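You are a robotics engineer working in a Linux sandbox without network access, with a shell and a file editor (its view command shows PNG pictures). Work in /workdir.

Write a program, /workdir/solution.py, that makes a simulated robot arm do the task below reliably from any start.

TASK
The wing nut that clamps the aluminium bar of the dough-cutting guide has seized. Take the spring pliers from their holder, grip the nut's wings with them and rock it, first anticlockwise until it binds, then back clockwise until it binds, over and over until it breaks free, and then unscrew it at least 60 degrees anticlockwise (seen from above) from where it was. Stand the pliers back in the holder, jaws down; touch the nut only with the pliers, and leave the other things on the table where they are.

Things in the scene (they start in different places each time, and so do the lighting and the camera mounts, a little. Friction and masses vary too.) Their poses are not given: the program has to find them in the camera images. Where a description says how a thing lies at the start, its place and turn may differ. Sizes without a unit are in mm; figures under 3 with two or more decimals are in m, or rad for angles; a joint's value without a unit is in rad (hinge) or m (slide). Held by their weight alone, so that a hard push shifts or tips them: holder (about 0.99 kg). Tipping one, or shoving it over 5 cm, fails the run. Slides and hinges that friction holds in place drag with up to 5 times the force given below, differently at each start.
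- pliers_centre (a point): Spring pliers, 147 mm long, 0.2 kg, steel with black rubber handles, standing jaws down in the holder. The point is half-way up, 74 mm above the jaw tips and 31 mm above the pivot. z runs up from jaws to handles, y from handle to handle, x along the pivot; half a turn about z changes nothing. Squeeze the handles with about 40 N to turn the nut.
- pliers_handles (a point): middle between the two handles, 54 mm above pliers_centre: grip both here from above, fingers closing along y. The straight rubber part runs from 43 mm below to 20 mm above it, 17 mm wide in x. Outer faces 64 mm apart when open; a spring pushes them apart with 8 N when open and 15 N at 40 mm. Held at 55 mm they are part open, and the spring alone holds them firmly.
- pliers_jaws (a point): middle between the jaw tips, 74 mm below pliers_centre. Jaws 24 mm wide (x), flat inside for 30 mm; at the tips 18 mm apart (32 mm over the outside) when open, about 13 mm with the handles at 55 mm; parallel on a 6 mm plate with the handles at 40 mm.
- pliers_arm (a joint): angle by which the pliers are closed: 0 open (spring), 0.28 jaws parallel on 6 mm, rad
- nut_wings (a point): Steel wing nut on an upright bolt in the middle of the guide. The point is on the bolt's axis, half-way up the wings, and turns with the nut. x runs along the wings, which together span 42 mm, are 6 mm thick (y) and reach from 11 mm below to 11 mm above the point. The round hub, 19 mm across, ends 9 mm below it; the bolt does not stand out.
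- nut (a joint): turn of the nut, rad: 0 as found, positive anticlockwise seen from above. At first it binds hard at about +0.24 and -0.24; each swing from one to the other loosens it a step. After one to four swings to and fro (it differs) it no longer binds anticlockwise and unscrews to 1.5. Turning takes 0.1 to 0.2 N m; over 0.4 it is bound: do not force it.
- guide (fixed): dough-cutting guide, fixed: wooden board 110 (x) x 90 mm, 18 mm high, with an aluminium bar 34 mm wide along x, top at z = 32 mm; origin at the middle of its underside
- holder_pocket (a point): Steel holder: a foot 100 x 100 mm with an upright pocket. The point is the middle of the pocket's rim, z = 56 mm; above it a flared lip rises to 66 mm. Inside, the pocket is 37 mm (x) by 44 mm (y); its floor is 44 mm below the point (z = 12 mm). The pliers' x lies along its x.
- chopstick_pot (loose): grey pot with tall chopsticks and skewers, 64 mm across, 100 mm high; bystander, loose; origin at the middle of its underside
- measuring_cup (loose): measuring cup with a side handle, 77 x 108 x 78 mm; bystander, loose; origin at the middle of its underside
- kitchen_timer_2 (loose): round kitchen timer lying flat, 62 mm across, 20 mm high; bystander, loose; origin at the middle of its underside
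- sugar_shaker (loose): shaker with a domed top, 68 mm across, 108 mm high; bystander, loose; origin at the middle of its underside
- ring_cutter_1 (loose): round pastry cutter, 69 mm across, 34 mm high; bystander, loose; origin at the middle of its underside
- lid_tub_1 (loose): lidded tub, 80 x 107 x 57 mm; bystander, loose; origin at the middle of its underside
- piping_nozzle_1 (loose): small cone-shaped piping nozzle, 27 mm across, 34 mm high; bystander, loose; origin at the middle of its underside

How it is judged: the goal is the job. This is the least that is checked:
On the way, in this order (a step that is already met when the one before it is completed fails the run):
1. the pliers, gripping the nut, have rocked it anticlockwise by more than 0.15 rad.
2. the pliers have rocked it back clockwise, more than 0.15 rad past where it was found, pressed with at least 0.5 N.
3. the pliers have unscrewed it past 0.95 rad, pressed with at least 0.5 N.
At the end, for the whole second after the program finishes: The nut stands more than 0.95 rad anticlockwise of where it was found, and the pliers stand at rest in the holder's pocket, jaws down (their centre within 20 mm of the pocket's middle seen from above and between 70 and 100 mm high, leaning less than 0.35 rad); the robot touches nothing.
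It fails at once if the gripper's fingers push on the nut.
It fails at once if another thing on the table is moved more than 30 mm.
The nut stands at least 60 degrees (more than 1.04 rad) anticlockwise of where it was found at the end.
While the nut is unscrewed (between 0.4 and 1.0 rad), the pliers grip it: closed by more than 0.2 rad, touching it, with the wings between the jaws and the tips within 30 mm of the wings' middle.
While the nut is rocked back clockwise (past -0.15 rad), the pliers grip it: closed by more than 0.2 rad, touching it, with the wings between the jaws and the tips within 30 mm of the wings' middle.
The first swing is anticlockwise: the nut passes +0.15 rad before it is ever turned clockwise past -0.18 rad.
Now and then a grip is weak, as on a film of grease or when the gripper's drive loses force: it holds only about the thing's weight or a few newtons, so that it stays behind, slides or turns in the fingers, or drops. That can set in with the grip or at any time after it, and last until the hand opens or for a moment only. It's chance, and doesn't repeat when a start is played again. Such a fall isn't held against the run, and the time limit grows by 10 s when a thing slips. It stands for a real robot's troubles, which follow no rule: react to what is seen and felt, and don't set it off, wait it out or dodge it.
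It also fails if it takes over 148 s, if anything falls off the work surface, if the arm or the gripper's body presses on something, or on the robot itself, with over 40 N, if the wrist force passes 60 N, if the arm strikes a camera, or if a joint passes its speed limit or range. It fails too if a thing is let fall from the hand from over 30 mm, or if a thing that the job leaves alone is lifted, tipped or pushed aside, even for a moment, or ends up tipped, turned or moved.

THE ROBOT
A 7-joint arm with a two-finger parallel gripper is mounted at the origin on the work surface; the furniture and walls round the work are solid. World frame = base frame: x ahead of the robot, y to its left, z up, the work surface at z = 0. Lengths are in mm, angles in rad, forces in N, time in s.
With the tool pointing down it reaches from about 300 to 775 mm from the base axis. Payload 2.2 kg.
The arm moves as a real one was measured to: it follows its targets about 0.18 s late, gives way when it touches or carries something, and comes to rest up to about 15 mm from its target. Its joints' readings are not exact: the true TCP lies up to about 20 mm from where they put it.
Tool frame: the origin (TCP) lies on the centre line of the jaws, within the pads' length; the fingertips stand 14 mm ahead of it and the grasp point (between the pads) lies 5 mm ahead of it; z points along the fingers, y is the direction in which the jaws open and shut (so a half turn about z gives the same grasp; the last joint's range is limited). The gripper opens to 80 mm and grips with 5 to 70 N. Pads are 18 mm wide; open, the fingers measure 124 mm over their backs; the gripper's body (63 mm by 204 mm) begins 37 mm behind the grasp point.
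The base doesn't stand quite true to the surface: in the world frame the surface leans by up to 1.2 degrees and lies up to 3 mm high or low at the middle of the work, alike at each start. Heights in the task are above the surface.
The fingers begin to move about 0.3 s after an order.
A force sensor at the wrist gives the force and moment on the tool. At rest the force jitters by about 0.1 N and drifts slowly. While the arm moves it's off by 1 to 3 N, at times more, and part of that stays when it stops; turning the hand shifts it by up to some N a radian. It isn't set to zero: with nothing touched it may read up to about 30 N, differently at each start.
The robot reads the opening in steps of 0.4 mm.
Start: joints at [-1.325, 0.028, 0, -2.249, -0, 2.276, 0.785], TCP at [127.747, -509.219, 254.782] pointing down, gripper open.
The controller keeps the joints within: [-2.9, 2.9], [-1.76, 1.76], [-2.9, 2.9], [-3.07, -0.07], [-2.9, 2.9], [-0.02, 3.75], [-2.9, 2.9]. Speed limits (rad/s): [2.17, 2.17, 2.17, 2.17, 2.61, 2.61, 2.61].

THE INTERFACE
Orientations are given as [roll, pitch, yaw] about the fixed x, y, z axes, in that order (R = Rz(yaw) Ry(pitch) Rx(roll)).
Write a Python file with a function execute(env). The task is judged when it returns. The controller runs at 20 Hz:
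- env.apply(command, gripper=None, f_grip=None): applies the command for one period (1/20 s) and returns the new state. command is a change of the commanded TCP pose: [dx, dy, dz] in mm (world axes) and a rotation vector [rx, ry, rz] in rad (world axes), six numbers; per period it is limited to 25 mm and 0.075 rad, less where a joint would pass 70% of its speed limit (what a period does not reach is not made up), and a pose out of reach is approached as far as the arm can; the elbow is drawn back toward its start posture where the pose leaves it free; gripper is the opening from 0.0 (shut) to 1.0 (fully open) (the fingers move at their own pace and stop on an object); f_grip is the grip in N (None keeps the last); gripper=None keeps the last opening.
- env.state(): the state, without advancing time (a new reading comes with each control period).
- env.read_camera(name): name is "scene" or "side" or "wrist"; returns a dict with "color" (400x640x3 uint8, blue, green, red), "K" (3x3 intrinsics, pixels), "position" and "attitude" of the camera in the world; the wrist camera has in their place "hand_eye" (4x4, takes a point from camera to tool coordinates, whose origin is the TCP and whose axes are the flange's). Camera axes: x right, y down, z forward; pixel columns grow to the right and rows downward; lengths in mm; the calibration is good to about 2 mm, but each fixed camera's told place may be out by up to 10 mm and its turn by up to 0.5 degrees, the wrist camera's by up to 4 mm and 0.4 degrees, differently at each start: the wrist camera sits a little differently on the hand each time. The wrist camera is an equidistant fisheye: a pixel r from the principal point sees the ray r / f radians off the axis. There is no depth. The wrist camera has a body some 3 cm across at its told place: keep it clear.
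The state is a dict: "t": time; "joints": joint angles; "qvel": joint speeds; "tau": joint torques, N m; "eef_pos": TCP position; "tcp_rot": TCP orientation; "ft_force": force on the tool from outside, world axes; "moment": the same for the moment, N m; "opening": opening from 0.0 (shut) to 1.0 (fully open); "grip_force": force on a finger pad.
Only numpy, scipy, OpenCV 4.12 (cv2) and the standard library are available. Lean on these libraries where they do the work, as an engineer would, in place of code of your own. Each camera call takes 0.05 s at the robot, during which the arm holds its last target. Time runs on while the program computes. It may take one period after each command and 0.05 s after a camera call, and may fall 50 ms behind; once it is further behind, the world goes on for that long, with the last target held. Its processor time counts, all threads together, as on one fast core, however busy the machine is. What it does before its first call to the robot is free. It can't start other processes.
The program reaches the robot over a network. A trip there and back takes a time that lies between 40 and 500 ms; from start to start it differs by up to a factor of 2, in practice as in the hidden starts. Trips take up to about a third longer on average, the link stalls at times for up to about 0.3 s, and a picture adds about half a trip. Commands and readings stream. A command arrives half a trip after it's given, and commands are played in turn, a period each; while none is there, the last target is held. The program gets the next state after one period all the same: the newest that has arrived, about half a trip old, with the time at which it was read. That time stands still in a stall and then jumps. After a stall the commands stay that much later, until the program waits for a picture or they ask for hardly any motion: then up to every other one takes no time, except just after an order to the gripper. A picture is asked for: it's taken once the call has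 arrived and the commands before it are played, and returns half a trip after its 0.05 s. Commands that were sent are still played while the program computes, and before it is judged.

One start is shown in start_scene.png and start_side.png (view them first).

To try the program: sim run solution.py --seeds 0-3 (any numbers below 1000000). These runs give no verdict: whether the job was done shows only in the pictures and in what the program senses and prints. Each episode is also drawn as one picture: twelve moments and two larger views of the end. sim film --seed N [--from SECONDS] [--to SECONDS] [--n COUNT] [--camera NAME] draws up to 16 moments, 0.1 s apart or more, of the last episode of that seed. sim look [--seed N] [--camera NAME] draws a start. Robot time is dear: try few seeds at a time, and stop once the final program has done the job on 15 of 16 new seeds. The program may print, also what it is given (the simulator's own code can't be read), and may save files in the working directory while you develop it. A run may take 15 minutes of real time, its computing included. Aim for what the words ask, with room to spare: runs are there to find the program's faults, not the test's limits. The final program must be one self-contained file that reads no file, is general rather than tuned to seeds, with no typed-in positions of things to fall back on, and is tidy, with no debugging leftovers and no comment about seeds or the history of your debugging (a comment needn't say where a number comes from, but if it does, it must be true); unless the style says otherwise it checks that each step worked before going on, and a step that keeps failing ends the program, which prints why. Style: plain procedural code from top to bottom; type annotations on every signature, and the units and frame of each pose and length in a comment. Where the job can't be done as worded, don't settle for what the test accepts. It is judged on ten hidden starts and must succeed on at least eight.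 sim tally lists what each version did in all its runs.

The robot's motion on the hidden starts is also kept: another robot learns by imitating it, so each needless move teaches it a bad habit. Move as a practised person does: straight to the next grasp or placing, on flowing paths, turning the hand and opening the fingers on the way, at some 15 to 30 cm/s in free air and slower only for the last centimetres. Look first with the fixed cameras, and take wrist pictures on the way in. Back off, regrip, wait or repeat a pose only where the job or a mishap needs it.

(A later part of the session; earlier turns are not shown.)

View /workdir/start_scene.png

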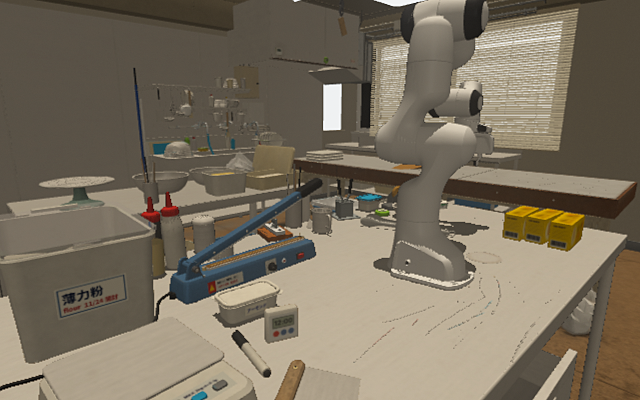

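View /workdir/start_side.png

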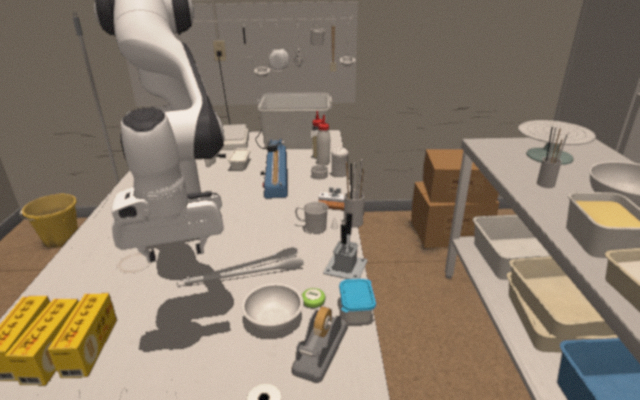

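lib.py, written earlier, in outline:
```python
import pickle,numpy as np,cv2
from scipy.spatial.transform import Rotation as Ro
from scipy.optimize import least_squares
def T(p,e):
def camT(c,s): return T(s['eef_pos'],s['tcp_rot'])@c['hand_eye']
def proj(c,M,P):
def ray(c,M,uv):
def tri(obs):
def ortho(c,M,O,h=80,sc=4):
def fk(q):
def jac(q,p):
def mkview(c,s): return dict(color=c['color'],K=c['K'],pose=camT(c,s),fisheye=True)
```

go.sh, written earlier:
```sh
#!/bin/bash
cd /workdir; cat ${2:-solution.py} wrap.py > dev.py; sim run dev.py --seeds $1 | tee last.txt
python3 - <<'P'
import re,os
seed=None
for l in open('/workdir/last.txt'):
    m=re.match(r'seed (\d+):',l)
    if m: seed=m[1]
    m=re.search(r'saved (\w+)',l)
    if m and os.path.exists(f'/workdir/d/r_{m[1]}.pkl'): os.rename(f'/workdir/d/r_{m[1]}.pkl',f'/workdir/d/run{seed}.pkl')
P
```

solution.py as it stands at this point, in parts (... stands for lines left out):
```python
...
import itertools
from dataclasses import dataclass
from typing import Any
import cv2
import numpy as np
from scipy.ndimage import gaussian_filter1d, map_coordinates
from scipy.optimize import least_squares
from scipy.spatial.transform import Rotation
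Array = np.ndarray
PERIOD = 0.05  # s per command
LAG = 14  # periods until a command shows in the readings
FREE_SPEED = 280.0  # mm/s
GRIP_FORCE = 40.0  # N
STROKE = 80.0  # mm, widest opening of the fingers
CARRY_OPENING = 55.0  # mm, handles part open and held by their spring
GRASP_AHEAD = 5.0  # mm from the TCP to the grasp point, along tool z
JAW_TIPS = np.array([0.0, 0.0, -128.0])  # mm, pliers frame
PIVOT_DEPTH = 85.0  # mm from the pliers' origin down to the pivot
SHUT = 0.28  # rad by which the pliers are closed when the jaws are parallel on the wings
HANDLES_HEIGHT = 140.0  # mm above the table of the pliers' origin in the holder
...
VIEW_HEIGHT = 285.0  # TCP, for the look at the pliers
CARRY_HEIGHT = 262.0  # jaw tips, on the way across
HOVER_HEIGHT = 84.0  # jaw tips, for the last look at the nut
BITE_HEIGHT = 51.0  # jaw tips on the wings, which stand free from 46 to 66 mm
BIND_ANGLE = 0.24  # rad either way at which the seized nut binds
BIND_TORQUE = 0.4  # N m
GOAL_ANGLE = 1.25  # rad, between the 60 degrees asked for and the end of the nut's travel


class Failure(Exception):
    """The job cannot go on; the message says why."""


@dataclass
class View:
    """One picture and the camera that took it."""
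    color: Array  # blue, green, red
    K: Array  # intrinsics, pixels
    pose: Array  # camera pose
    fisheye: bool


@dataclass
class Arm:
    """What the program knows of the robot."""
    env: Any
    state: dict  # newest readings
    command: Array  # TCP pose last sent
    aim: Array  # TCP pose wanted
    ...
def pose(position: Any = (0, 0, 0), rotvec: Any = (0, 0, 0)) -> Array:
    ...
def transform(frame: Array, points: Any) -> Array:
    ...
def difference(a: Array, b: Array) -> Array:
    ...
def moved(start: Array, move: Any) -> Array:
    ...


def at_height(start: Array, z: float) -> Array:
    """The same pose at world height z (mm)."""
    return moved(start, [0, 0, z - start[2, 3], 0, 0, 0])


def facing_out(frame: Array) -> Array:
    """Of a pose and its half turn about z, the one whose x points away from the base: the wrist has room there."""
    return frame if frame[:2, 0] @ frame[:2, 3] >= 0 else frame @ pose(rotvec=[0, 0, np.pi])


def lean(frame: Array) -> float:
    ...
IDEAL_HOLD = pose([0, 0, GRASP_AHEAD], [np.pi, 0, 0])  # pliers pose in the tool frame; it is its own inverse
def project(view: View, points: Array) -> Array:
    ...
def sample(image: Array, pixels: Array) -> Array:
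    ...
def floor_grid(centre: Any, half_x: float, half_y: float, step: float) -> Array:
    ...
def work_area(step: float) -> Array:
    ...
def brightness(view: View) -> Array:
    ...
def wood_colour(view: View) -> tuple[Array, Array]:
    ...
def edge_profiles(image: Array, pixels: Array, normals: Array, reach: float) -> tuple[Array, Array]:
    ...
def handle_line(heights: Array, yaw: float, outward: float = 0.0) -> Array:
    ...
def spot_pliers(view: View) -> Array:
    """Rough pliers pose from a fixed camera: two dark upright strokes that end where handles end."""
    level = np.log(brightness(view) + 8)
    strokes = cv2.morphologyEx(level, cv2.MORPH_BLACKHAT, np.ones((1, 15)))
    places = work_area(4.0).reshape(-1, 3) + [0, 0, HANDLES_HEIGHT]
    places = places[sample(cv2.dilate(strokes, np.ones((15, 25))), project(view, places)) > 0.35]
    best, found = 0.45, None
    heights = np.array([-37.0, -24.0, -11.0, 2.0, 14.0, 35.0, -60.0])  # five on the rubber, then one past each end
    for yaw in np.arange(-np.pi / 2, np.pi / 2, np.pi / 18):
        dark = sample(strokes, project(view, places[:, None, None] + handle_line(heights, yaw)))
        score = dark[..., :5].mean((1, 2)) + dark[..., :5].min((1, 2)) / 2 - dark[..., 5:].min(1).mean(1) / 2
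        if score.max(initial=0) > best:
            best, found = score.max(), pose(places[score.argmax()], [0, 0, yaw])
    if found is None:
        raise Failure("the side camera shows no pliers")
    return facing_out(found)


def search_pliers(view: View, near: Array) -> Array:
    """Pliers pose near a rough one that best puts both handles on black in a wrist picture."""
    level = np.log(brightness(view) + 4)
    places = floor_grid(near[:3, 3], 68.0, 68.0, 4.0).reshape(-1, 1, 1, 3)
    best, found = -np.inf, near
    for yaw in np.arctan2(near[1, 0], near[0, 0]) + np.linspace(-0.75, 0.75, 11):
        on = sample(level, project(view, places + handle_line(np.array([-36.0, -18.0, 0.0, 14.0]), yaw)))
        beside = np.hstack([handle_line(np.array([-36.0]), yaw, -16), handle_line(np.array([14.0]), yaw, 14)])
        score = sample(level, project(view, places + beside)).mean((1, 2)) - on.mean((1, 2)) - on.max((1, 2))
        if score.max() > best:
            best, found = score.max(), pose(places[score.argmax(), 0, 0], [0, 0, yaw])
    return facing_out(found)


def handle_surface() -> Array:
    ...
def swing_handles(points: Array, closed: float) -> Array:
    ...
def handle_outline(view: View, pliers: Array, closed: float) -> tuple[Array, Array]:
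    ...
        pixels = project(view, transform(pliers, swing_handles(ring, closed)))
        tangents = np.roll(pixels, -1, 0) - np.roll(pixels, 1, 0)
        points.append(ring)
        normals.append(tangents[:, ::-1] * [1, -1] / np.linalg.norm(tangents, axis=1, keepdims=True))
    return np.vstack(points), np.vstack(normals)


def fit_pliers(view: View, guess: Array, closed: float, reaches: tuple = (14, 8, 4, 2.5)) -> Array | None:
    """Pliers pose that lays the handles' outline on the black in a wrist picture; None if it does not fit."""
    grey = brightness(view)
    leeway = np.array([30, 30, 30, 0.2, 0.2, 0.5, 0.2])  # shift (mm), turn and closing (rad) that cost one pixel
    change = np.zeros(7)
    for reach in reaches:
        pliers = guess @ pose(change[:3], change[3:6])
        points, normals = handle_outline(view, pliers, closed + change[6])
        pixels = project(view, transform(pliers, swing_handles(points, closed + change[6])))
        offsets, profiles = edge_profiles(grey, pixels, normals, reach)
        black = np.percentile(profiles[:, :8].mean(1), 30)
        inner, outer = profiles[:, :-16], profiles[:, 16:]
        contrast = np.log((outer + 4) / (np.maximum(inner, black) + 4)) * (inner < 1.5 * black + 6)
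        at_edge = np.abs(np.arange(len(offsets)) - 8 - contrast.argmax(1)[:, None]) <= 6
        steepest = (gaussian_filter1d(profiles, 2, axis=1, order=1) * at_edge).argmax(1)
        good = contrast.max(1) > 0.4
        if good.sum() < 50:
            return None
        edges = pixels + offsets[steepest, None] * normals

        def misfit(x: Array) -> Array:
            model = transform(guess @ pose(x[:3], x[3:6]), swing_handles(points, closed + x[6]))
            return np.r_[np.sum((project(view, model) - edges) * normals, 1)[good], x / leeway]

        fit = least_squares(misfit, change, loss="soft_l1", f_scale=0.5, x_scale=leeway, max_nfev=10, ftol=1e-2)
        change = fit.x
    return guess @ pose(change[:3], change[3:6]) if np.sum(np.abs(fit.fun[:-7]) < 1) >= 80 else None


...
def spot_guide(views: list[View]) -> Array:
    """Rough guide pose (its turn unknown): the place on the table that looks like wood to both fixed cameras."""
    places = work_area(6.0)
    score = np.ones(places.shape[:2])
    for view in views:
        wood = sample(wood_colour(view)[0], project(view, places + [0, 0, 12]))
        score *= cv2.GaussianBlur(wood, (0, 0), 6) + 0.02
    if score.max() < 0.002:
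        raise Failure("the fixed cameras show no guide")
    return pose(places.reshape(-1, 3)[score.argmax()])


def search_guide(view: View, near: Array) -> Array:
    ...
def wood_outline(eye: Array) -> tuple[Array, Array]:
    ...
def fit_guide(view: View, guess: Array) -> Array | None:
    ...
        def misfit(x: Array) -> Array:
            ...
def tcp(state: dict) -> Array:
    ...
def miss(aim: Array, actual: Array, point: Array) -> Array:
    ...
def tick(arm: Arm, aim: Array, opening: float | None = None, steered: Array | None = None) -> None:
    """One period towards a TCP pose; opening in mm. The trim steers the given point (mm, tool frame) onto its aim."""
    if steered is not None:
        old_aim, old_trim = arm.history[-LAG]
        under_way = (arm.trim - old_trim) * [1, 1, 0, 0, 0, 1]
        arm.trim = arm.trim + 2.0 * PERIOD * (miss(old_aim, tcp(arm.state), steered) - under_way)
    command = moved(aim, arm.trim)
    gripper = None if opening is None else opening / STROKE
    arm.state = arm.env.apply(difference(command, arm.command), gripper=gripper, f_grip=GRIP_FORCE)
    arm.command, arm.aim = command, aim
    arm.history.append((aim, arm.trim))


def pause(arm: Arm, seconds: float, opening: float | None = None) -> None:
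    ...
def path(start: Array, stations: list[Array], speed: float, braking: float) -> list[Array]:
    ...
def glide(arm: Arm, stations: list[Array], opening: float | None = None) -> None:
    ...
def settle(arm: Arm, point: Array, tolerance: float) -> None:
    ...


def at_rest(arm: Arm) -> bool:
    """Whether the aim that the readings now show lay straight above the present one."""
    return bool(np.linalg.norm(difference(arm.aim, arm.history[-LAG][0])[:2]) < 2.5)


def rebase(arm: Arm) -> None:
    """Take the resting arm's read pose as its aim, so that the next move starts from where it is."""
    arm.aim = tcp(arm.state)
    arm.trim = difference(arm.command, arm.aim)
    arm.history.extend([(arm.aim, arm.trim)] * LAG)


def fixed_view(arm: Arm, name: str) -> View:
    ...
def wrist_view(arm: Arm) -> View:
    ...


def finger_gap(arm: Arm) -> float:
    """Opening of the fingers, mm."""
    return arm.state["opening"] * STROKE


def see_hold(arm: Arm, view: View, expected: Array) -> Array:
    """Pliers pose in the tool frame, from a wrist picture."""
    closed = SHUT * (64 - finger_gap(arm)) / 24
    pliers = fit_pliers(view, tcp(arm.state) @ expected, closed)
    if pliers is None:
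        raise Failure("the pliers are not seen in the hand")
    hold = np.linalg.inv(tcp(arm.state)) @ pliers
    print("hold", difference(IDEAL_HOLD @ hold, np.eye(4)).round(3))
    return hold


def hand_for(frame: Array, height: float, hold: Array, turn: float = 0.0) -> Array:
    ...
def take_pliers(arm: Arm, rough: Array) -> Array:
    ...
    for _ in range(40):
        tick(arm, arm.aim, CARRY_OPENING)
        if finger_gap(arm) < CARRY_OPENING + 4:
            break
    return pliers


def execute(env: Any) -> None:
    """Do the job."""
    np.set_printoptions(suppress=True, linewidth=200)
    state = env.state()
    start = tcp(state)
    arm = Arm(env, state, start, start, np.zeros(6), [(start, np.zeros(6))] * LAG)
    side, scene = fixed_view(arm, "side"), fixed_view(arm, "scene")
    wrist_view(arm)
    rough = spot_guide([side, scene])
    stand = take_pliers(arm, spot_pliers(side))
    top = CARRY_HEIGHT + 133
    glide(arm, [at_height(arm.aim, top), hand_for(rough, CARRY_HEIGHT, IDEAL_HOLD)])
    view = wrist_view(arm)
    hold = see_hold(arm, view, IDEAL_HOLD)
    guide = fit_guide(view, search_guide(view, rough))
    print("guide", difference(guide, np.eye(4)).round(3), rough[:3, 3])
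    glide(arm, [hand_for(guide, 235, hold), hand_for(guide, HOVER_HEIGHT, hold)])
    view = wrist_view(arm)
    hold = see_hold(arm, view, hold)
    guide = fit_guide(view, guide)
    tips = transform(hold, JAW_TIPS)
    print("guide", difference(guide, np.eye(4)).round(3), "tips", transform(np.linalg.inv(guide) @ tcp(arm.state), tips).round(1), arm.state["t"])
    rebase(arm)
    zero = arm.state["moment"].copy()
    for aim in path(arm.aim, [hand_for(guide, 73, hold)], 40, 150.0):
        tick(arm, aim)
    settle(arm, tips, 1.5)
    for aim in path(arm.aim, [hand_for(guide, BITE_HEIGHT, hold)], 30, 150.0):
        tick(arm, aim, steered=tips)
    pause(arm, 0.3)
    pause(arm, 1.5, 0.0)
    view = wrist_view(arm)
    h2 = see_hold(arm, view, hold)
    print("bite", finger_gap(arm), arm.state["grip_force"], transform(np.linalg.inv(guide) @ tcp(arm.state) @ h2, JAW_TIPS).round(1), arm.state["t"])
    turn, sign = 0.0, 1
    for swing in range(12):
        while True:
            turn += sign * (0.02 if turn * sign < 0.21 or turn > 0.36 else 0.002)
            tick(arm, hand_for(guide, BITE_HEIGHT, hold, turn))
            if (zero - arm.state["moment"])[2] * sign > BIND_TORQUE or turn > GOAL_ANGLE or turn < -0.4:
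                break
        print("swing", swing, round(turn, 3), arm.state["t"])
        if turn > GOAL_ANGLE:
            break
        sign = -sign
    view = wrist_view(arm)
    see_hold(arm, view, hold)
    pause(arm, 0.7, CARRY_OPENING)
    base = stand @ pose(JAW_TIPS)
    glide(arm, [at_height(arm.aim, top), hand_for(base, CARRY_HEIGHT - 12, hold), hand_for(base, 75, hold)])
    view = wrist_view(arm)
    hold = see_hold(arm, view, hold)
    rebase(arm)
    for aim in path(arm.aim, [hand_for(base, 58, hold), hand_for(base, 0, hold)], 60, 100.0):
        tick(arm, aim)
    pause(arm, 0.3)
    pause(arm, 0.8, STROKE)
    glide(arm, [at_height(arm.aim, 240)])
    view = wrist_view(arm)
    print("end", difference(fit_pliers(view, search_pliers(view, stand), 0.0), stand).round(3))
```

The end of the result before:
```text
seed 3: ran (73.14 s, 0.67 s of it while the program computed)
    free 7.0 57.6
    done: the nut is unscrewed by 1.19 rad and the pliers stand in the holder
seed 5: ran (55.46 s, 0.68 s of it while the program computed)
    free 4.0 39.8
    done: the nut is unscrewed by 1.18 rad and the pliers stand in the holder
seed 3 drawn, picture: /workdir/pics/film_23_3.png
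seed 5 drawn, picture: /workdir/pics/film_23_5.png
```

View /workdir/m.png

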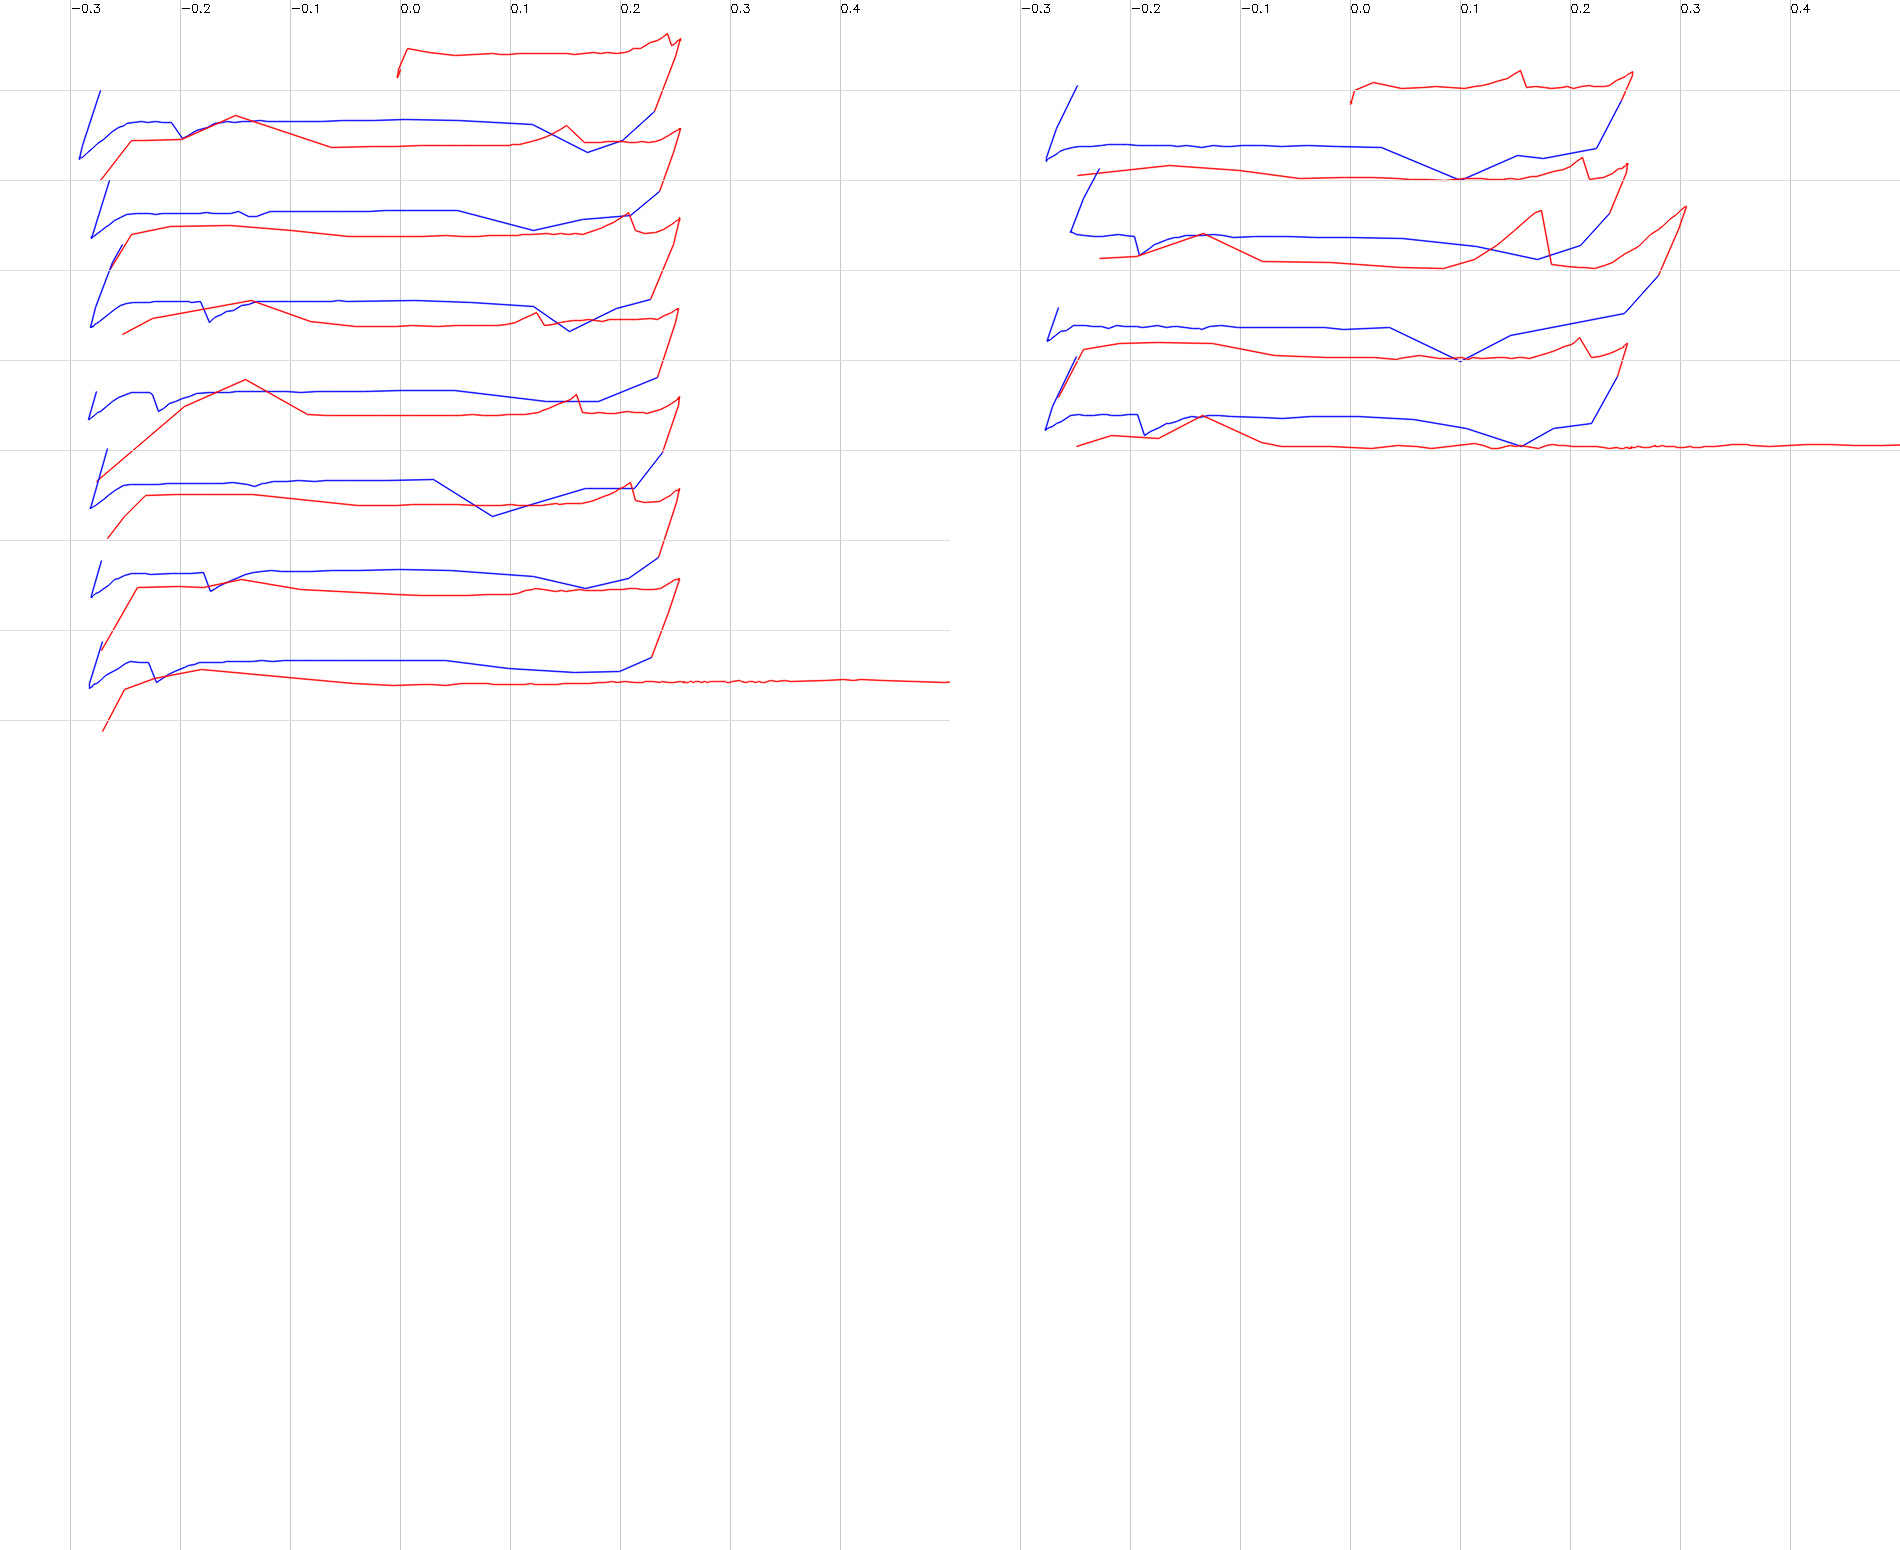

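```bash
cd /workdir; cat > w.py <<'E'
from lib import *
import work as S,sys
def V(c,s): return S.View(c['color'],c['K'],camT(c,s),True)
def views(names):
  for sd in names:
    l,p=pickle.load(open(f'd/run{sd}.pkl','rb'))
    for n,c,s in p[4:6]:
        v=V(c,s);G=S.fit_guide(v,S.search_guide(v,T([*s['eef_pos'][:2],0],[0,0,0])))
        yield sd,c,s,v,G
if __name__=='__main__':
  ims=[]
  for sd,c,s,v,G in views(sys.argv[1:]):
    o=ortho(c,v.pose,G@T([0,0,63],[0,0,0]),32,5).astype('f4');ims.append((255*(o/o.max())**.7).astype('u1'))
  ims+=[ims[0]*0]*(-len(ims)%6)
  cv2.imwrite('m.png',np.vstack([np.hstack(ims[i:i+6]) for i in range(0,len(ims),6)]))
E
python3 w.py E0 E1 E2 E3 E4 E5
```

View /workdir/m.png

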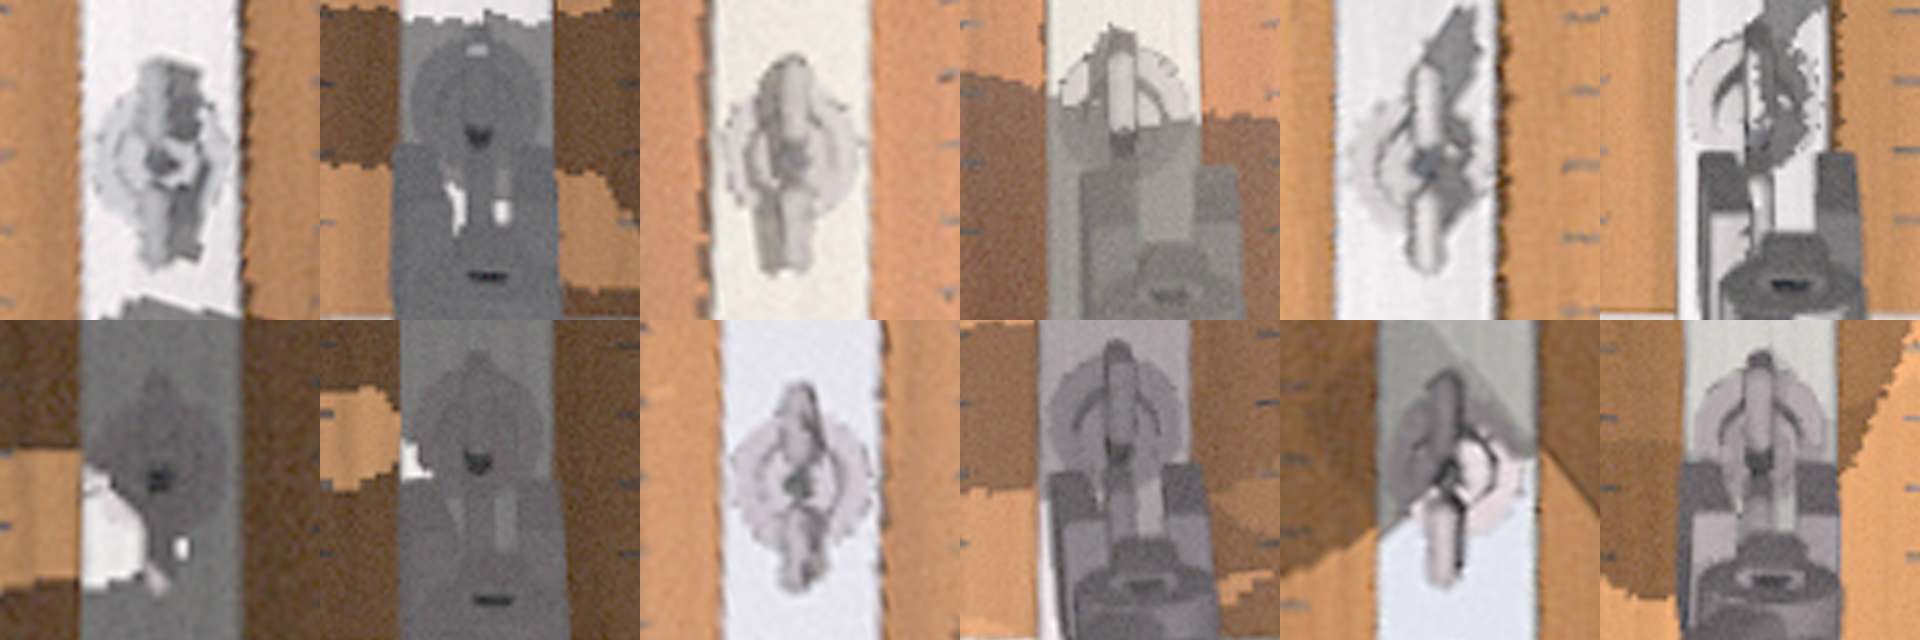

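```bash
cd /workdir; python3 - <<'E'
s=open('work.py').read()
def rep(a,b,n=1):
    global s
    assert s.count(a)>=1,a
    s=s.replace(a,b)
def between(a,b,new):
    global s
    i=s.index(a);j=s.index(b,i);s=s[:i]+new+s[j:]

rep('''LAST_SWING = 75.0  # s after which there is no time left to swing again and tidy up
ZONE = 0.3
GOAL_ANGLE = 1.3  # rad, between the 60 degrees asked for and the end of the nut's travel
''','''GOAL_ANGLE = 1.22  # rad, between the 60 degrees asked for and the end of the nut's travel
ENOUGH_ANGLE = 1.12  # rad at which the nut counts as unscrewed
LAST_SWING = 122.0  # s after which there is no time left to swing again and put the pliers back
''')
rep('''    angle: float = 0.0  # rad anticlockwise of where it was found, which is with its wings along the bar
''','''    seen: bool = False
    angle: float = 0.0  # rad anticlockwise of where it was found, which is with its wings along the bar
    free: bool = False  # it no longer binds anticlockwise
    unscrewed: bool = False
''')
between('def facing_out','def yaw_of','''def facing(frame: Array, heading: Array) -> Array:
    """Of a pose and its half turn about z, the one whose x is nearer to a heading (world x, y)."""
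    return frame if frame[:2, 0] @ heading >= 0 else frame @ pose(rotvec=[0, 0, np.pi])


''')
rep('''        raise Failure("the side camera shows no pliers")
    return facing_out(found)''','''        raise Failure("the side camera shows no pliers")
    return facing(found, found[:2, 3])  # with x away from the base the last joint has room to turn''')
rep('''    for yaw in yaw_of(near) + np.linspace(-0.75, 0.75, 11):''','''    for yaw in np.arange(-np.pi / 2, np.pi / 2, np.pi / 20):''')
rep('''pose(places[score.argmax(), 0, 0], [0, 0, yaw])
    return facing_out(found)''','''pose(places[score.argmax(), 0, 0], [0, 0, yaw])
    return facing(found, found[:2, 3])''')
rep('''    return facing_out(found)''','''    return facing(found, near[:2, 0])''')
rep('''    """Rough guide pose (its turn unknown): the place on the table that looks like wood to both fixed cameras."""''','''    """Rough guide pose, its x taken to point away from the base: where both fixed cameras see wood on the table."""''')
rep('''    return pose(places.reshape(-1, 3)[score.argmax()])''','''    place = places.reshape(-1, 3)[score.argmax()]
    return pose(place, [0, 0, np.arctan2(place[1], place[0])])''')
rep('''def fit_pliers(view: View, guess: Array, closed: float, reaches: tuple = (14, 8, 4, 2.5)) -> Array | None:
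    """Pliers pose that lays the handles' outline on the black in a wrist picture; None if it does not fit."""''','''def fit_pliers(view: View, guess: Array, closed: float) -> Array | None:
    """Pliers pose that lays the handles' outline on the black in a wrist picture; None if it does not fit.

    closed is about how far (rad) the pliers are closed.
    """''')
rep("for reach in reaches:","for reach in (14, 8, 4, 2.5):")
rep('''    command = moved(aim, arm.trim)
    gripper = None if opening is None else opening / STROKE
    arm.state = arm.env.apply(difference(command, arm.command), gripper=gripper, f_grip=GRIP_FORCE)
    arm.command, arm.aim = command, aim
''','''    move = difference(moved(aim, arm.trim), arm.command)
    move /= max(1.0, np.linalg.norm(move[:3]) / 24, np.linalg.norm(move[3:]) / 0.074)  # the controller's limits
    gripper = None if opening is None else opening / STROKE
    arm.state = arm.env.apply(move, gripper=gripper, f_grip=GRIP_FORCE)
    arm.command, arm.aim = moved(arm.command, move), aim
''')
between('    offset = difference(arm.aim, goal)','def rebase','''    offset = difference(arm.aim, goal)
    blend = max(0.6, 1.3 * np.linalg.norm(offset[3:]), np.linalg.norm(offset[:2]) / 150)  # s to get over the goal
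    height, time, waited, through, unloaded = offset[2], 0.0, 0.0, False, arm.state["ft_force"][2]
    while height > 0 or not through:
        time += PERIOD
        if height <= gate and not through:
            waited += PERIOD
            through = waited > 3 or np.linalg.norm(miss(goal, tcp(arm.state), point)[:2]) < tolerance
        if height > gate or through:
            speed = np.clip(600 * (time + 0.6 - blend), 0, max(briskness * height, 22))  # mm/s
            height = max(height - speed * PERIOD, 0.0)
        left = (1 + np.cos(np.pi * min(time / blend, 1))) / 2
        steer(arm, point)
        tick(arm, moved(goal, np.r_[offset[:2] * left, height, offset[3:] * left]))
        if arm.state["ft_force"][2] - unloaded > 8:
            return False
    return True


''')
between('def shifted_onto','def overhead','''def hand_onto(arm: Arm, place: Array) -> Array:
    """TCP pose that brings the held pliers' tips to a pose; the hand keeps its tilt unless they lean markedly."""
    relative = np.linalg.inv(arm.aim @ arm.hold) @ place
    if lean(relative) > 0.1:
        return hand_for(place, arm.hold)
    turned = moved(arm.aim, [0, 0, 0, 0, 0, yaw_of(relative)])
    return moved(turned, np.r_[place[:3, 3] - transform(turned @ arm.hold, JAW_TIPS), 0, 0, 0])


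''')
between('def see_hold','def see_standing','''def see_hold(arm: Arm, view: View) -> bool:
    """Measure how the pliers sit in the fingers, trying slid and tipped places too; False if none fits."""
    closed = SHUT * np.clip((64 - finger_gap(arm)) / 24, 0, 1)
    for tip, slide in itertools.product((0.0, 0.3, -0.3), (0.0, -12.0)):
        pliers = fit_pliers(view, tcp(arm.state) @ arm.hold @ pose([0, 0, slide], [0, tip, 0]), closed)
        if pliers is not None:
            arm.hold = np.linalg.inv(tcp(arm.state)) @ pliers
            print("hold", round(arm.state["t"], 1), difference(IDEAL_HOLD @ arm.hold, np.eye(4)).round(3))  # DBG
            return True
    print("NO HOLD SEEN")  # DBG
    return False


def see_jaws_and_nut(arm: Arm, nut: Nut) -> None:
    """Find the guide and the held pliers in one wrist picture, and make sure they sit well enough to work with."""
    view = wrist_view(arm)
    held = see_hold(arm, view)
    guide = fit_guide(view, nut.guide) if nut.seen else None
    if guide is None:
        guide = fit_guide(view, search_guide(view, nut.guide))
    if guide is None:
        raise Mishap("the guide cannot be made out")
    print("guide", difference(guide, np.eye(4)).round(3))  # DBG
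    wings = np.array([0, 0, BITE_HEIGHT])  # the fitted tilt is uncertain: keep the wings' place and stand it upright
    nut.guide, nut.seen = pose(transform(guide, wings) - wings, [0, 0, yaw_of(guide)]), True
    slip = IDEAL_HOLD @ arm.hold
    if not held or lean(slip) > 0.2 or abs(yaw_of(slip)) > 0.2 or np.any(np.abs(slip[:3, 3]) > [6, 6, 16]):
        raise Mishap("the pliers have slipped in the fingers")


''')
between('# ---------------------------------------------------------------- the pliers','def execute','''# ---------------------------------------------------------------- the pliers

def open_fingers(arm: Arm, opening: float) -> None:
    """Widen the fingers to an opening (mm), and wait until they are seen to be well on the way."""
    for _ in range(50):
        tick(arm, arm.aim, opening)
        if finger_gap(arm) > opening - 12:
            return
    raise Failure("the fingers do not open")


def take_pliers(arm: Arm, pliers: Array) -> None:
    """Come down on the standing pliers (their pose) and grip their handles part open."""
    inward = np.r_[-pliers[:2, 3] / np.linalg.norm(pliers[:2, 3]), 0, 0, 0, 0]
    arm.trim = 2.5 * inward  # the hand drifts outward as it comes down, and again as it grips
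    if not lower(arm, moved(pliers @ IDEAL_HOLD, 2.5 * inward), np.zeros(3), 2.0, 0.0, 2.5):
        raise Mishap("the fingers struck the handles")
    for _ in range(40):
        tick(arm, arm.aim, CARRY_OPENING)
        if finger_gap(arm) < CARRY_OPENING + 4 and arm.state["grip_force"] > 5:
            arm.hold = IDEAL_HOLD
            return
    raise Mishap("the fingers did not get a firm hold of the handles")


def is_down(arm: Arm, goal: Array) -> bool:
    """Whether the readings soon show the TCP at about the height of a goal pose."""
    for _ in range(LAG + 10):
        if arm.state["eef_pos"][2] - goal[2, 3] < 10:
            return True
        tick(arm, arm.aim)
    return False


def return_pliers(arm: Arm, pocket: Array) -> None:
    """Carry the pliers to the holder and stand them in it (pocket: pose of their tips when they stand there)."""
    open_fingers(arm, CARRY_OPENING)
    for _ in range(3):
        above = hand_for(pocket @ pose([0, 0, HOVER_HEIGHT - POCKET_FLOOR]), arm.hold)
        far = np.linalg.norm(difference(above, arm.aim)[:2]) > 50
        glide(arm, [overhead(arm.aim), overhead(above), above] if far else [at_height(arm.aim, above[2, 3]), above])
        see_hold(arm, wrist_view(arm))
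        rebase(arm)
        goal = hand_onto(arm, pocket)
        lower(arm, goal, transform(arm.hold, JAW_TIPS), 1.6, POCKET_LIP - POCKET_FLOOR + 4, 5.0)
        if is_down(arm, goal):
            return
    raise Failure("the pliers do not go into the holder")


def let_go(arm: Arm, home: Array) -> Array:
    """Open the hand, draw it back above the pliers' own place (pose) and look; returns the pose they stand in."""
    arm.hold = None
    open_fingers(arm, STROKE)
    above = at_height(home @ IDEAL_HOLD, VIEW_HEIGHT - 30)
    far = np.linalg.norm(difference(above, arm.aim)[:2]) > 50
    glide(arm, [at_height(arm.aim, max(arm.aim[2, 3], VIEW_HEIGHT)), at_height(above, VIEW_HEIGHT)] if far else [above])
    pliers = see_standing_pliers(arm, home)
    if pliers is None:
        raise Failure("the pliers do not stand in the holder; they have fallen")
    return pliers


# ---------------------------------------------------------------- the nut

def jaws_at(nut: Nut, height: float, turn: float = 0.0) -> Array:
    """Pose for the pliers' tips on the bolt's axis at a height (mm), turned (rad) from the wings' line."""
    return nut.guide @ pose([0, 0, height], [0, 0, nut.angle + turn])


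def about_bolt(nut: Nut, hand: Array, angle: float) -> Array:
    """A TCP pose turned anticlockwise about the bolt by an angle (rad)."""
    return nut.guide @ pose(rotvec=[0, 0, angle]) @ np.linalg.inv(nut.guide) @ hand


def biting(arm: Arm) -> bool:
    """Whether the fingers squeeze the handles as they do with the wings flat between the jaws."""
    return abs(finger_gap(arm) - BITE_OPENING) < 3.5 and arm.state["grip_force"] > 0.5 * GRIP_FORCE


def bring_pliers(arm: Arm, nut: Nut) -> None:
    """Carry the pliers from the holder to just above the nut, finding it on the way."""
    glide(arm, [overhead(arm.aim), hand_for(jaws_at(nut, CARRY_HEIGHT), arm.hold)])
    see_jaws_and_nut(arm, nut)
    glide(arm, [hand_for(jaws_at(nut, CARRY_HEIGHT - 30), arm.hold), hand_for(jaws_at(nut, HOVER_HEIGHT), arm.hold)])


def bite_nut(arm: Arm, nut: Nut, turn: float) -> Bite | None:
    """Lower the jaws over the wings, turned (rad) from where these are thought to lie, and squeeze; None on a miss."""
    see_jaws_and_nut(arm, nut)
    rebase(arm)
    unloaded = arm.state["moment"][2]
    goal, tips = hand_onto(arm, jaws_at(nut, BITE_HEIGHT, turn)), transform(arm.hold, JAW_TIPS)
    if not lower(arm, goal, tips, 0.8, WINGS_TOP - BITE_HEIGHT + 5, 2.0):
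        return None
    for _ in range(45):
        steer(arm, tips)
        tick(arm, arm.aim, 0.0)
        if arm.state["grip_force"] > 0.8 * GRIP_FORCE:
            break
    print("bite", round(arm.state["t"], 1), round(finger_gap(arm), 1), (transform(np.linalg.inv(jaws_at(nut, 0)) @ tcp(arm.state), tips)).round(1))  # DBG
    if not biting(arm) or arm.state["eef_pos"][2] - goal[2, 3] > 8:
        return None
    nut.angle += turn
    arm.trim = arm.trim * [1, 1, 1, 1, 1, 0]
    return Bite(about_bolt(nut, arm.aim, -nut.angle), unloaded)


def turn_to(arm: Arm, nut: Nut, bite: Bite, angle: float) -> float:
    """One period of turning the hand about the bolt towards an angle (rad); returns the torque given, anticlockwise."""
    tick(arm, about_bolt(nut, bite.straight, angle))
    if not biting(arm):
        pause(arm, LAG * PERIOD)  # stop, and let the readings catch up with the stop
    hand = difference(tcp(arm.state), bite.straight)[5] - bite.slip
    if not biting(arm):
        nut.angle = float(np.clip(nut.angle, hand - 0.4, hand + 0.4))  # slack jaws still push the wings along
        raise LostBite()
    nut.angle = hand
    return bite.unloaded - arm.state["moment"][2]


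def swing(arm: Arm, nut: Nut, bite: Bite, way: int) -> bool:
    """Swing the nut one way (+1 anticlockwise) up to its bind; False if it runs on past where that should be.

    It works loose only if it leaves each bind briskly and eases into the next. It clicks on the way, with a brief
    rise in torque, so a bind counts only once the hand has come to rest in it.
    """
    angle, start = difference(arm.aim, bite.straight)[5], way * nut.angle
    reach = SWING + GIVE * bite.drag
    drags, waited = [], 0.0
    while waited < 4.5:
        ahead = way * (angle - bite.slip)
        if ahead < 0.12 - 1e-6:
            angle += way * min(1.45 * PERIOD, 0.12 - ahead)
        elif ahead < reach - 1e-6:
            angle += way * min(0.15 * PERIOD, reach - ahead)
        else:
            waited += PERIOD
            angle += way * 0.07 * PERIOD * (waited > (LAG + 2) * PERIOD)  # no bind yet: feel on for it
        torque = way * turn_to(arm, nut, bite, angle)
        if max(start + 0.04, -0.1) < way * nut.angle < BIND_ANGLE - 0.03:
            drags.append(torque)
        if waited < 0.4 or way * nut.angle < 0.1 or abs(arm.state["qvel"][6]) > (0.05 if waited < 1.2 else 0.11):
            continue
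        if drags:
            bite.drag = float(np.percentile(drags, 35))
        excess = torque - bite.drag
        if excess > BIND_EXCESS:
            bite.slip += nut.angle - way * (BIND_ANGLE + excess / BIND_STIFFNESS)
            LOG.append(f"{bite.drag:.2f}/{torque:.2f}/{bite.slip:+.3f}")  # DBG
            return True
        if way > 0 and nut.angle > BIND_ANGLE + 0.05 and excess < BIND_EXCESS / 2:
            return False
    raise LostBite()


def unscrew(arm: Arm, nut: Nut, bite: Bite) -> bool:
    """Turn the nut on to the goal angle, starting gently, and see that it is there; False if it binds after all."""
    for _ in range(3):
        start, goal = difference(arm.aim, bite.straight)[5], GOAL_ANGLE + bite.slip + GIVE * (bite.drag + 0.4)
        for share in np.linspace(0, 1, int(20 + 28 * abs(goal - start)))[1:]:
            torque = turn_to(arm, nut, bite, start + (goal - start) * (1 - np.cos(np.pi * share)) / 2)
            if torque > bite.drag + 3 * BIND_EXCESS and nut.angle < 2 * BIND_ANGLE:
                return False
        view = wrist_view(arm)
        turn_to(arm, nut, bite, goal)
        if see_hold(arm, view):
            seen = yaw_of(np.linalg.inv(nut.guide) @ tcp(arm.state) @ arm.hold)
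            bite.slip, nut.angle = bite.slip + nut.angle - seen, seen
        if nut.angle > ENOUGH_ANGLE:
            return True
    raise LostBite()


def rock_and_unscrew(arm: Arm, nut: Nut, bite: Bite) -> None:
    """Rock the gripped nut from bind to bind until it runs on anticlockwise, then unscrew it."""
    way = 1 if nut.angle < 0.17 else -1
    while not nut.unscrewed:
        if nut.free:
            print("free", len(LOG) / 2, round(arm.state["t"], 1), *LOG)  # DBG
            nut.free = nut.unscrewed = unscrew(arm, nut, bite)
        elif arm.state["t"] > LAST_SWING:
            raise Mishap("the nut has not come free")
        else:
            nut.free = not swing(arm, nut, bite, way)
            way = -way


def work_nut(arm: Arm, nut: Nut) -> None:
    """From just above the nut, bite on it and work it loose, biting anew if the jaws miss it or lose it."""
    for turn in (0.0, 0.0, 0.25, -0.25):
        bite = bite_nut(arm, nut, turn if nut.angle else 0.0)
        try:
            if bite is not None:
                rock_and_unscrew(arm, nut, bite)
                return
        except LostBite:
            print(f"{arm.state['t']:.1f} s: the jaws have lost their bite")
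            if not nut.free:
                nut.angle = float(np.clip(nut.angle, -BIND_ANGLE, BIND_ANGLE))
        if finger_gap(arm) > BITE_OPENING and arm.state["grip_force"] < 0.5 * GRIP_FORCE and bite is not None:
            raise Mishap("the fingers' grip has gone weak")
        open_fingers(arm, CARRY_OPENING)
        above = hand_for(jaws_at(nut, HOVER_HEIGHT), arm.hold)
        glide(arm, [at_height(arm.aim, above[2, 3] - 15), above])
    raise Mishap("the jaws do not hold the wings")


# ---------------------------------------------------------------- the job

def do_job(arm: Arm) -> None:
    """Find things, work the nut loose and put the pliers back, gripping them afresh after a mishap."""
    side, scene = fixed_view(arm, "side"), fixed_view(arm, "scene")
    arm.mount_error = measure_mount(arm)
    nut = Nut(spot_guide([side, scene]))
    rough = spot_pliers(side)
    print("rough", difference(rough, np.eye(4)).round(2), nut.guide[:2, 3], arm.mount_error.round(1), round(arm.state["t"], 1))  # DBG
    glide(arm, [at_height(rough @ IDEAL_HOLD, VIEW_HEIGHT)], STROKE)
    home = pliers = see_standing_pliers(arm, rough)
    if home is None:
        raise Failure("the pliers are not where the side camera showed them")
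    pocket = home @ pose(JAW_TIPS)

    for _ in range(4):
        try:
            take_pliers(arm, pliers)
            if not nut.unscrewed:
                bring_pliers(arm, nut)
                work_nut(arm, nut)
        except Mishap as mishap:
            print(f"{arm.state['t']:.1f} s: {mishap}")
        try:
            if arm.hold is not None:
                return_pliers(arm, pocket)
        except Mishap as mishap:
            print(f"{arm.state['t']:.1f} s: {mishap}")
        pliers = let_go(arm, home)
        seated = np.all(np.abs(transform(np.linalg.inv(pocket) @ pliers, JAW_TIPS)) < [16, 16, 10])
        if nut.unscrewed and seated:
            print(f"done: the nut is unscrewed by {nut.angle:.2f} rad and the pliers stand in the holder")
            return
        if arm.state["t"] > LAST_SWING and not nut.unscrewed:
            raise Failure("there is no time left to work on the nut")
    raise Failure("four tries have gone wrong")


''')
rep('''@dataclass
class View''','''class LostBite(Exception):
    """The jaws no longer turn the nut."""


LOG = []  # DBG
@dataclass
class View''')
# a weak squeeze, whether at the bite or later, calls for a fresh grip
rep('''        if finger_gap(arm) > BITE_OPENING and arm.state["grip_force"] < 0.5 * GRIP_FORCE and bite is not None:
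            raise Mishap("the fingers' grip has gone weak")
''','')
rep('''        nut.angle = float(np.clip(nut.angle, hand - 0.4, hand + 0.4))  # slack jaws still push the wings along
        raise LostBite()
''','''        nut.angle = float(np.clip(nut.angle, hand - 0.4, hand + 0.4))  # slack jaws still push the wings along
        check_squeeze(arm)
        raise LostBite()
''')
rep('''    if not biting(arm) or arm.state["eef_pos"]''','''    check_squeeze(arm)
    if not biting(arm) or arm.state["eef_pos"]''')
rep('''def bring_pliers''','''def check_squeeze(arm: Arm) -> None:
    """Make sure that the fingers, told to shut, do squeeze."""
    if arm.state["grip_force"] < 0.5 * GRIP_FORCE:
        raise Mishap("the fingers' grip has gone weak")


def bring_pliers''')
rep('''            if not nut.free:
                nut.angle = float(np.clip(nut.angle, -BIND_ANGLE, BIND_ANGLE))
''','')
rep('''    see_jaws_and_nut(arm, nut)
    rebase(arm)
''','''    see_jaws_and_nut(arm, nut)
    rebase(arm)
    if not nut.free:
        nut.angle = float(np.clip(nut.angle, -BIND_ANGLE, BIND_ANGLE))
''')
open('work.py','w').write(s)
E
./go.sh 6,15,22,28,35,47 | grep -vE "drawn|saved"
```

```text
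seed 6: ran (52.14 s, 0.55 s of it while the program computed)
  peaks (forces smoothed over 0.04 s; joint_speed as a share of its limit): {'wrist_N': 5.64, 'joint_speed': 0.44}
  printed:
    rough [ 472.   -254.    140.      0.      0.     -0.17] [498.  84.] [-0.4 -1.6  2.1] 0.0
    pliers 5.9 [ 467.523 -274.113  150.968   -0.042   -0.016   -0.183]
    hold 12.9 [ 0.623  0.445 -4.694  0.007 -0.01   0.002]
    guide [519.79   72.101  -2.132  -0.008  -0.005  -0.028]
    hold 15.6 [ 0.315  0.425 -4.945  0.006 -0.018  0.003]
    guide [517.811  73.518  -0.87   -0.028  -0.041  -0.023]
    bite 18.8 37.2 [ 0.8  1.7 53.8]
    free 3.0 36.0 0.30/0.43/+0.005 0.23/0.43/-0.003 0.29/0.42/+0.003 0.23/0.40/-0.006 0.31/0.43/+0.005 0.23/0.39/-0.007
    hold 39.4 [ 0.13   0.319 -7.149  0.001 -0.006 -0.001]
    hold 45.0 [ 0.47   0.515 -4.743  0.006 -0.014  0.006]
    pliers 50.5 [ 467.575 -275.181  151.253   -0.038   -0.02    -0.188]
    done: the nut is unscrewed by 1.22 rad and the pliers stand in the holder
seed 15: ran (48.36 s, 0.68 s of it while the program computed)
  peaks (forces smoothed over 0.04 s; joint_speed as a share of its limit): {'wrist_N': 6.31, 'joint_speed': 0.44}
  printed:
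    rough [ 444.   -118.    140.      0.      0.      0.52] [444. 162.] [-0.8  2.8  2. ] 0.0
    pliers 6.3 [ 449.482 -116.49   149.723   -0.044    0.005    0.535]
    hold 14.1 [ 0.63   0.538 -7.957 -0.013 -0.022  0.007]
    guide [491.868 168.168  -3.537  -0.023  -0.009   0.39 ]
    hold 16.6 [ 0.662  0.462 -7.895 -0.01  -0.027  0.003]
    guide [490.622 167.43   -3.545  -0.024  -0.035   0.399]
    bite 19.7 36.9 [ 0.7  2.5 53.8]
    free 2.0 32.2 0.28/0.44/+0.000 0.22/0.35/-0.014 0.28/0.39/-0.004 0.23/0.38/-0.015
    hold 35.6 [ 0.962  0.551 -9.63  -0.021 -0.012 -0.   ]
    hold 40.9 [ 1.079  0.562 -7.581 -0.011 -0.02   0.003]
    pliers 46.8 [ 448.576 -119.095  148.157   -0.043   -0.       0.537]
    done: the nut is unscrewed by 1.21 rad and the pliers stand in the holder
seed 22: ran (80.79 s, 0.54 s of it while the program computed)
  peaks (forces smoothed over 0.04 s; joint_speed as a share of its limit): {'wrist_N': 6.13, 'joint_speed': 0.48}
  printed:
    rough [468.   134.   140.     0.     0.     0.17] [ 462. -132.] [ 1.5 -0.7 -0.8] 0.0
    pliers 6.8 [482.023 131.029 141.531  -0.029  -0.025   0.216]
    hold 14.1 [-1.568  0.638 -4.748  0.017 -0.025  0.004]
    guide [ 477.051 -190.185    3.175   -0.049   -0.021    0.992]
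    hold 17.4 [-1.57   0.671 -4.748  0.018 -0.025  0.003]
    guide [ 474.004 -187.425    3.6     -0.038   -0.022    0.996]
    bite 20.5 37.6 [ 0.3  0.1 53.9]
    free 9.0 64.2 0.23/0.42/+0.002 0.22/0.35/-0.012 0.22/0.34/+0.003 0.22/0.34/-0.015 0.23/0.35/-0.001 0.22/0.37/-0.012 0.22/0.35/+0.002 0.23/0.36/-0.013 0.22/0.36/-0.000 0.21/0.36/-0.012 0.23/0.36/-0.001 0.22/0.36/-0.014 0.22/0.34/+0.001 0.22/0.35/-0.012 0.22/0.34/+0.002 0.23/0.35/-0.015 0.23/0.35/+0.001 0.21/0.37/-0.013
    hold 67.7 [-1.598  0.406 -7.06   0.023 -0.032 -0.004]
    hold 73.5 [-1.824  0.587 -4.947  0.018 -0.029  0.003]
    pliers 79.2 [483.842 128.522 141.134  -0.026  -0.027   0.215]
    done: the nut is unscrewed by 1.22 rad and the pliers stand in the holder
seed 28: ran (80.06 s, 0.56 s of it while the program computed)
  peaks (forces smoothed over 0.04 s; joint_speed as a share of its limit): {'wrist_N': 6.67, 'joint_speed': 0.45}
  printed:
    rough [ 448.  -154.   140.     0.     0.     0.7] [420. 144.] [-1.4  1.6 -1.3] 0.0
    pliers 6.6 [ 455.243 -149.184  147.895   -0.045   -0.007    0.72 ]
    hold 13.6 [-0.07   0.278 -6.867 -0.006 -0.016 -0.002]
    guide [474.397  70.016  -3.741  -0.019  -0.012  -0.25 ]
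    hold 16.5 [ 0.495  0.3   -6.352 -0.007 -0.012 -0.002]
    guide [470.25   69.     -2.303  -0.025  -0.051  -0.239]
    bite 19.7 37.2 [ 0.8  1.8 53.9]
    free 9.0 64.4 0.23/0.37/+0.004 0.15/0.35/+0.001 0.23/0.35/+0.004 0.15/0.35/+0.001 0.24/0.37/+0.005 0.15/0.36/+0.001 0.24/0.37/+0.005 0.16/0.36/+0.001 0.24/0.35/+0.006 0.15/0.34/+0.002 0.25/0.38/+0.005 0.16/0.35/+0.001 0.26/0.38/+0.006 0.16/0.36/+0.000 0.25/0.37/+0.007 0.16/0.35/+0.002 0.26/0.39/+0.006 0.16/0.35/-0.001
    hold 67.8 [ 0.188  0.228 -8.644 -0.009 -0.002 -0.005]
    hold 72.5 [ 0.147  0.344 -6.645 -0.006 -0.014 -0.004]
    pliers 78.4 [ 455.527 -151.993  146.84    -0.047   -0.011    0.731]
    done: the nut is unscrewed by 1.23 rad and the pliers stand in the holder
seed 35: ran (57.52 s, 0.57 s of it while the program computed)
  peaks (forces smoothed over 0.04 s; joint_speed as a share of its limit): {'wrist_N': 7.3, 'joint_speed': 0.46}
  printed:
    rough [428.    -2.   140.     0.     0.    -0.35] [ 468. -150.] [ 2.5 -1.2 -2.3] 0.0
    pliers 6.6 [437.403  32.599 140.693  -0.024  -0.031  -0.411]
    hold 13.0 [ 0.551  0.53  -2.645  0.014 -0.02   0.001]
    guide [ 467.624 -146.72     1.488   -0.029    0.001   -0.137]
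    hold 15.7 [ 0.478  0.517 -2.705  0.015 -0.022  0.   ]
    guide [ 466.929 -143.538    2.284   -0.033   -0.033   -0.137]
    bite 18.8 37.2 [ 0.6  1.1 53.3]
    free 4.0 41.2 0.36/0.48/+0.007 0.32/0.47/-0.007 0.37/0.50/+0.006 0.32/0.48/-0.006 0.37/0.49/+0.005 0.32/0.49/-0.007 0.37/0.48/+0.006 0.31/0.47/-0.006
    hold 44.7 [ 0.608  0.437 -4.735  0.016 -0.003 -0.006]
    hold 50.1 [ 0.625  0.508 -2.57   0.015 -0.017 -0.002]
    pliers 55.8 [439.258  30.773 143.374  -0.018  -0.026  -0.409]
    done: the nut is unscrewed by 1.22 rad and the pliers stand in the holder
seed 47: ran (50.25 s, 0.56 s of it while the program computed)
  peaks (forces smoothed over 0.04 s; joint_speed as a share of its limit): {'wrist_N': 7.34, 'joint_speed': 0.43}
  printed:
    rough [ 484.   -206.    140.      0.      0.     -0.52] [480.  78.] [-1.4  0.5 -2.3] 0.0
    pliers 5.5 [ 490.831 -211.974  148.192   -0.043   -0.02    -0.465]
    hold 12.1 [-0.654  0.729 -4.81   0.019 -0.026  0.001]
    guide [512.083  85.829  -1.694  -0.052  -0.022   0.81 ]
    hold 14.9 [-0.588  0.806 -4.695  0.018 -0.026  0.003]
    guide [510.696  88.801  -1.801  -0.034  -0.026   0.815]
    bite 17.9 37.6 [ 1.   1.5 53.7]
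    free 2.0 33.9 0.37/0.49/+0.012 0.31/0.43/-0.014 0.37/0.49/+0.011 0.32/0.43/-0.014
    hold 37.2 [-0.546  0.528 -6.84   0.024 -0.028 -0.006]
    hold 43.2 [-0.456  0.764 -4.578  0.019 -0.024  0.003]
    pliers 48.6 [ 490.011 -214.237  148.957   -0.04    -0.026   -0.469]
    done: the nut is unscrewed by 1.21 rad and the pliers stand in the holder
6 run
```

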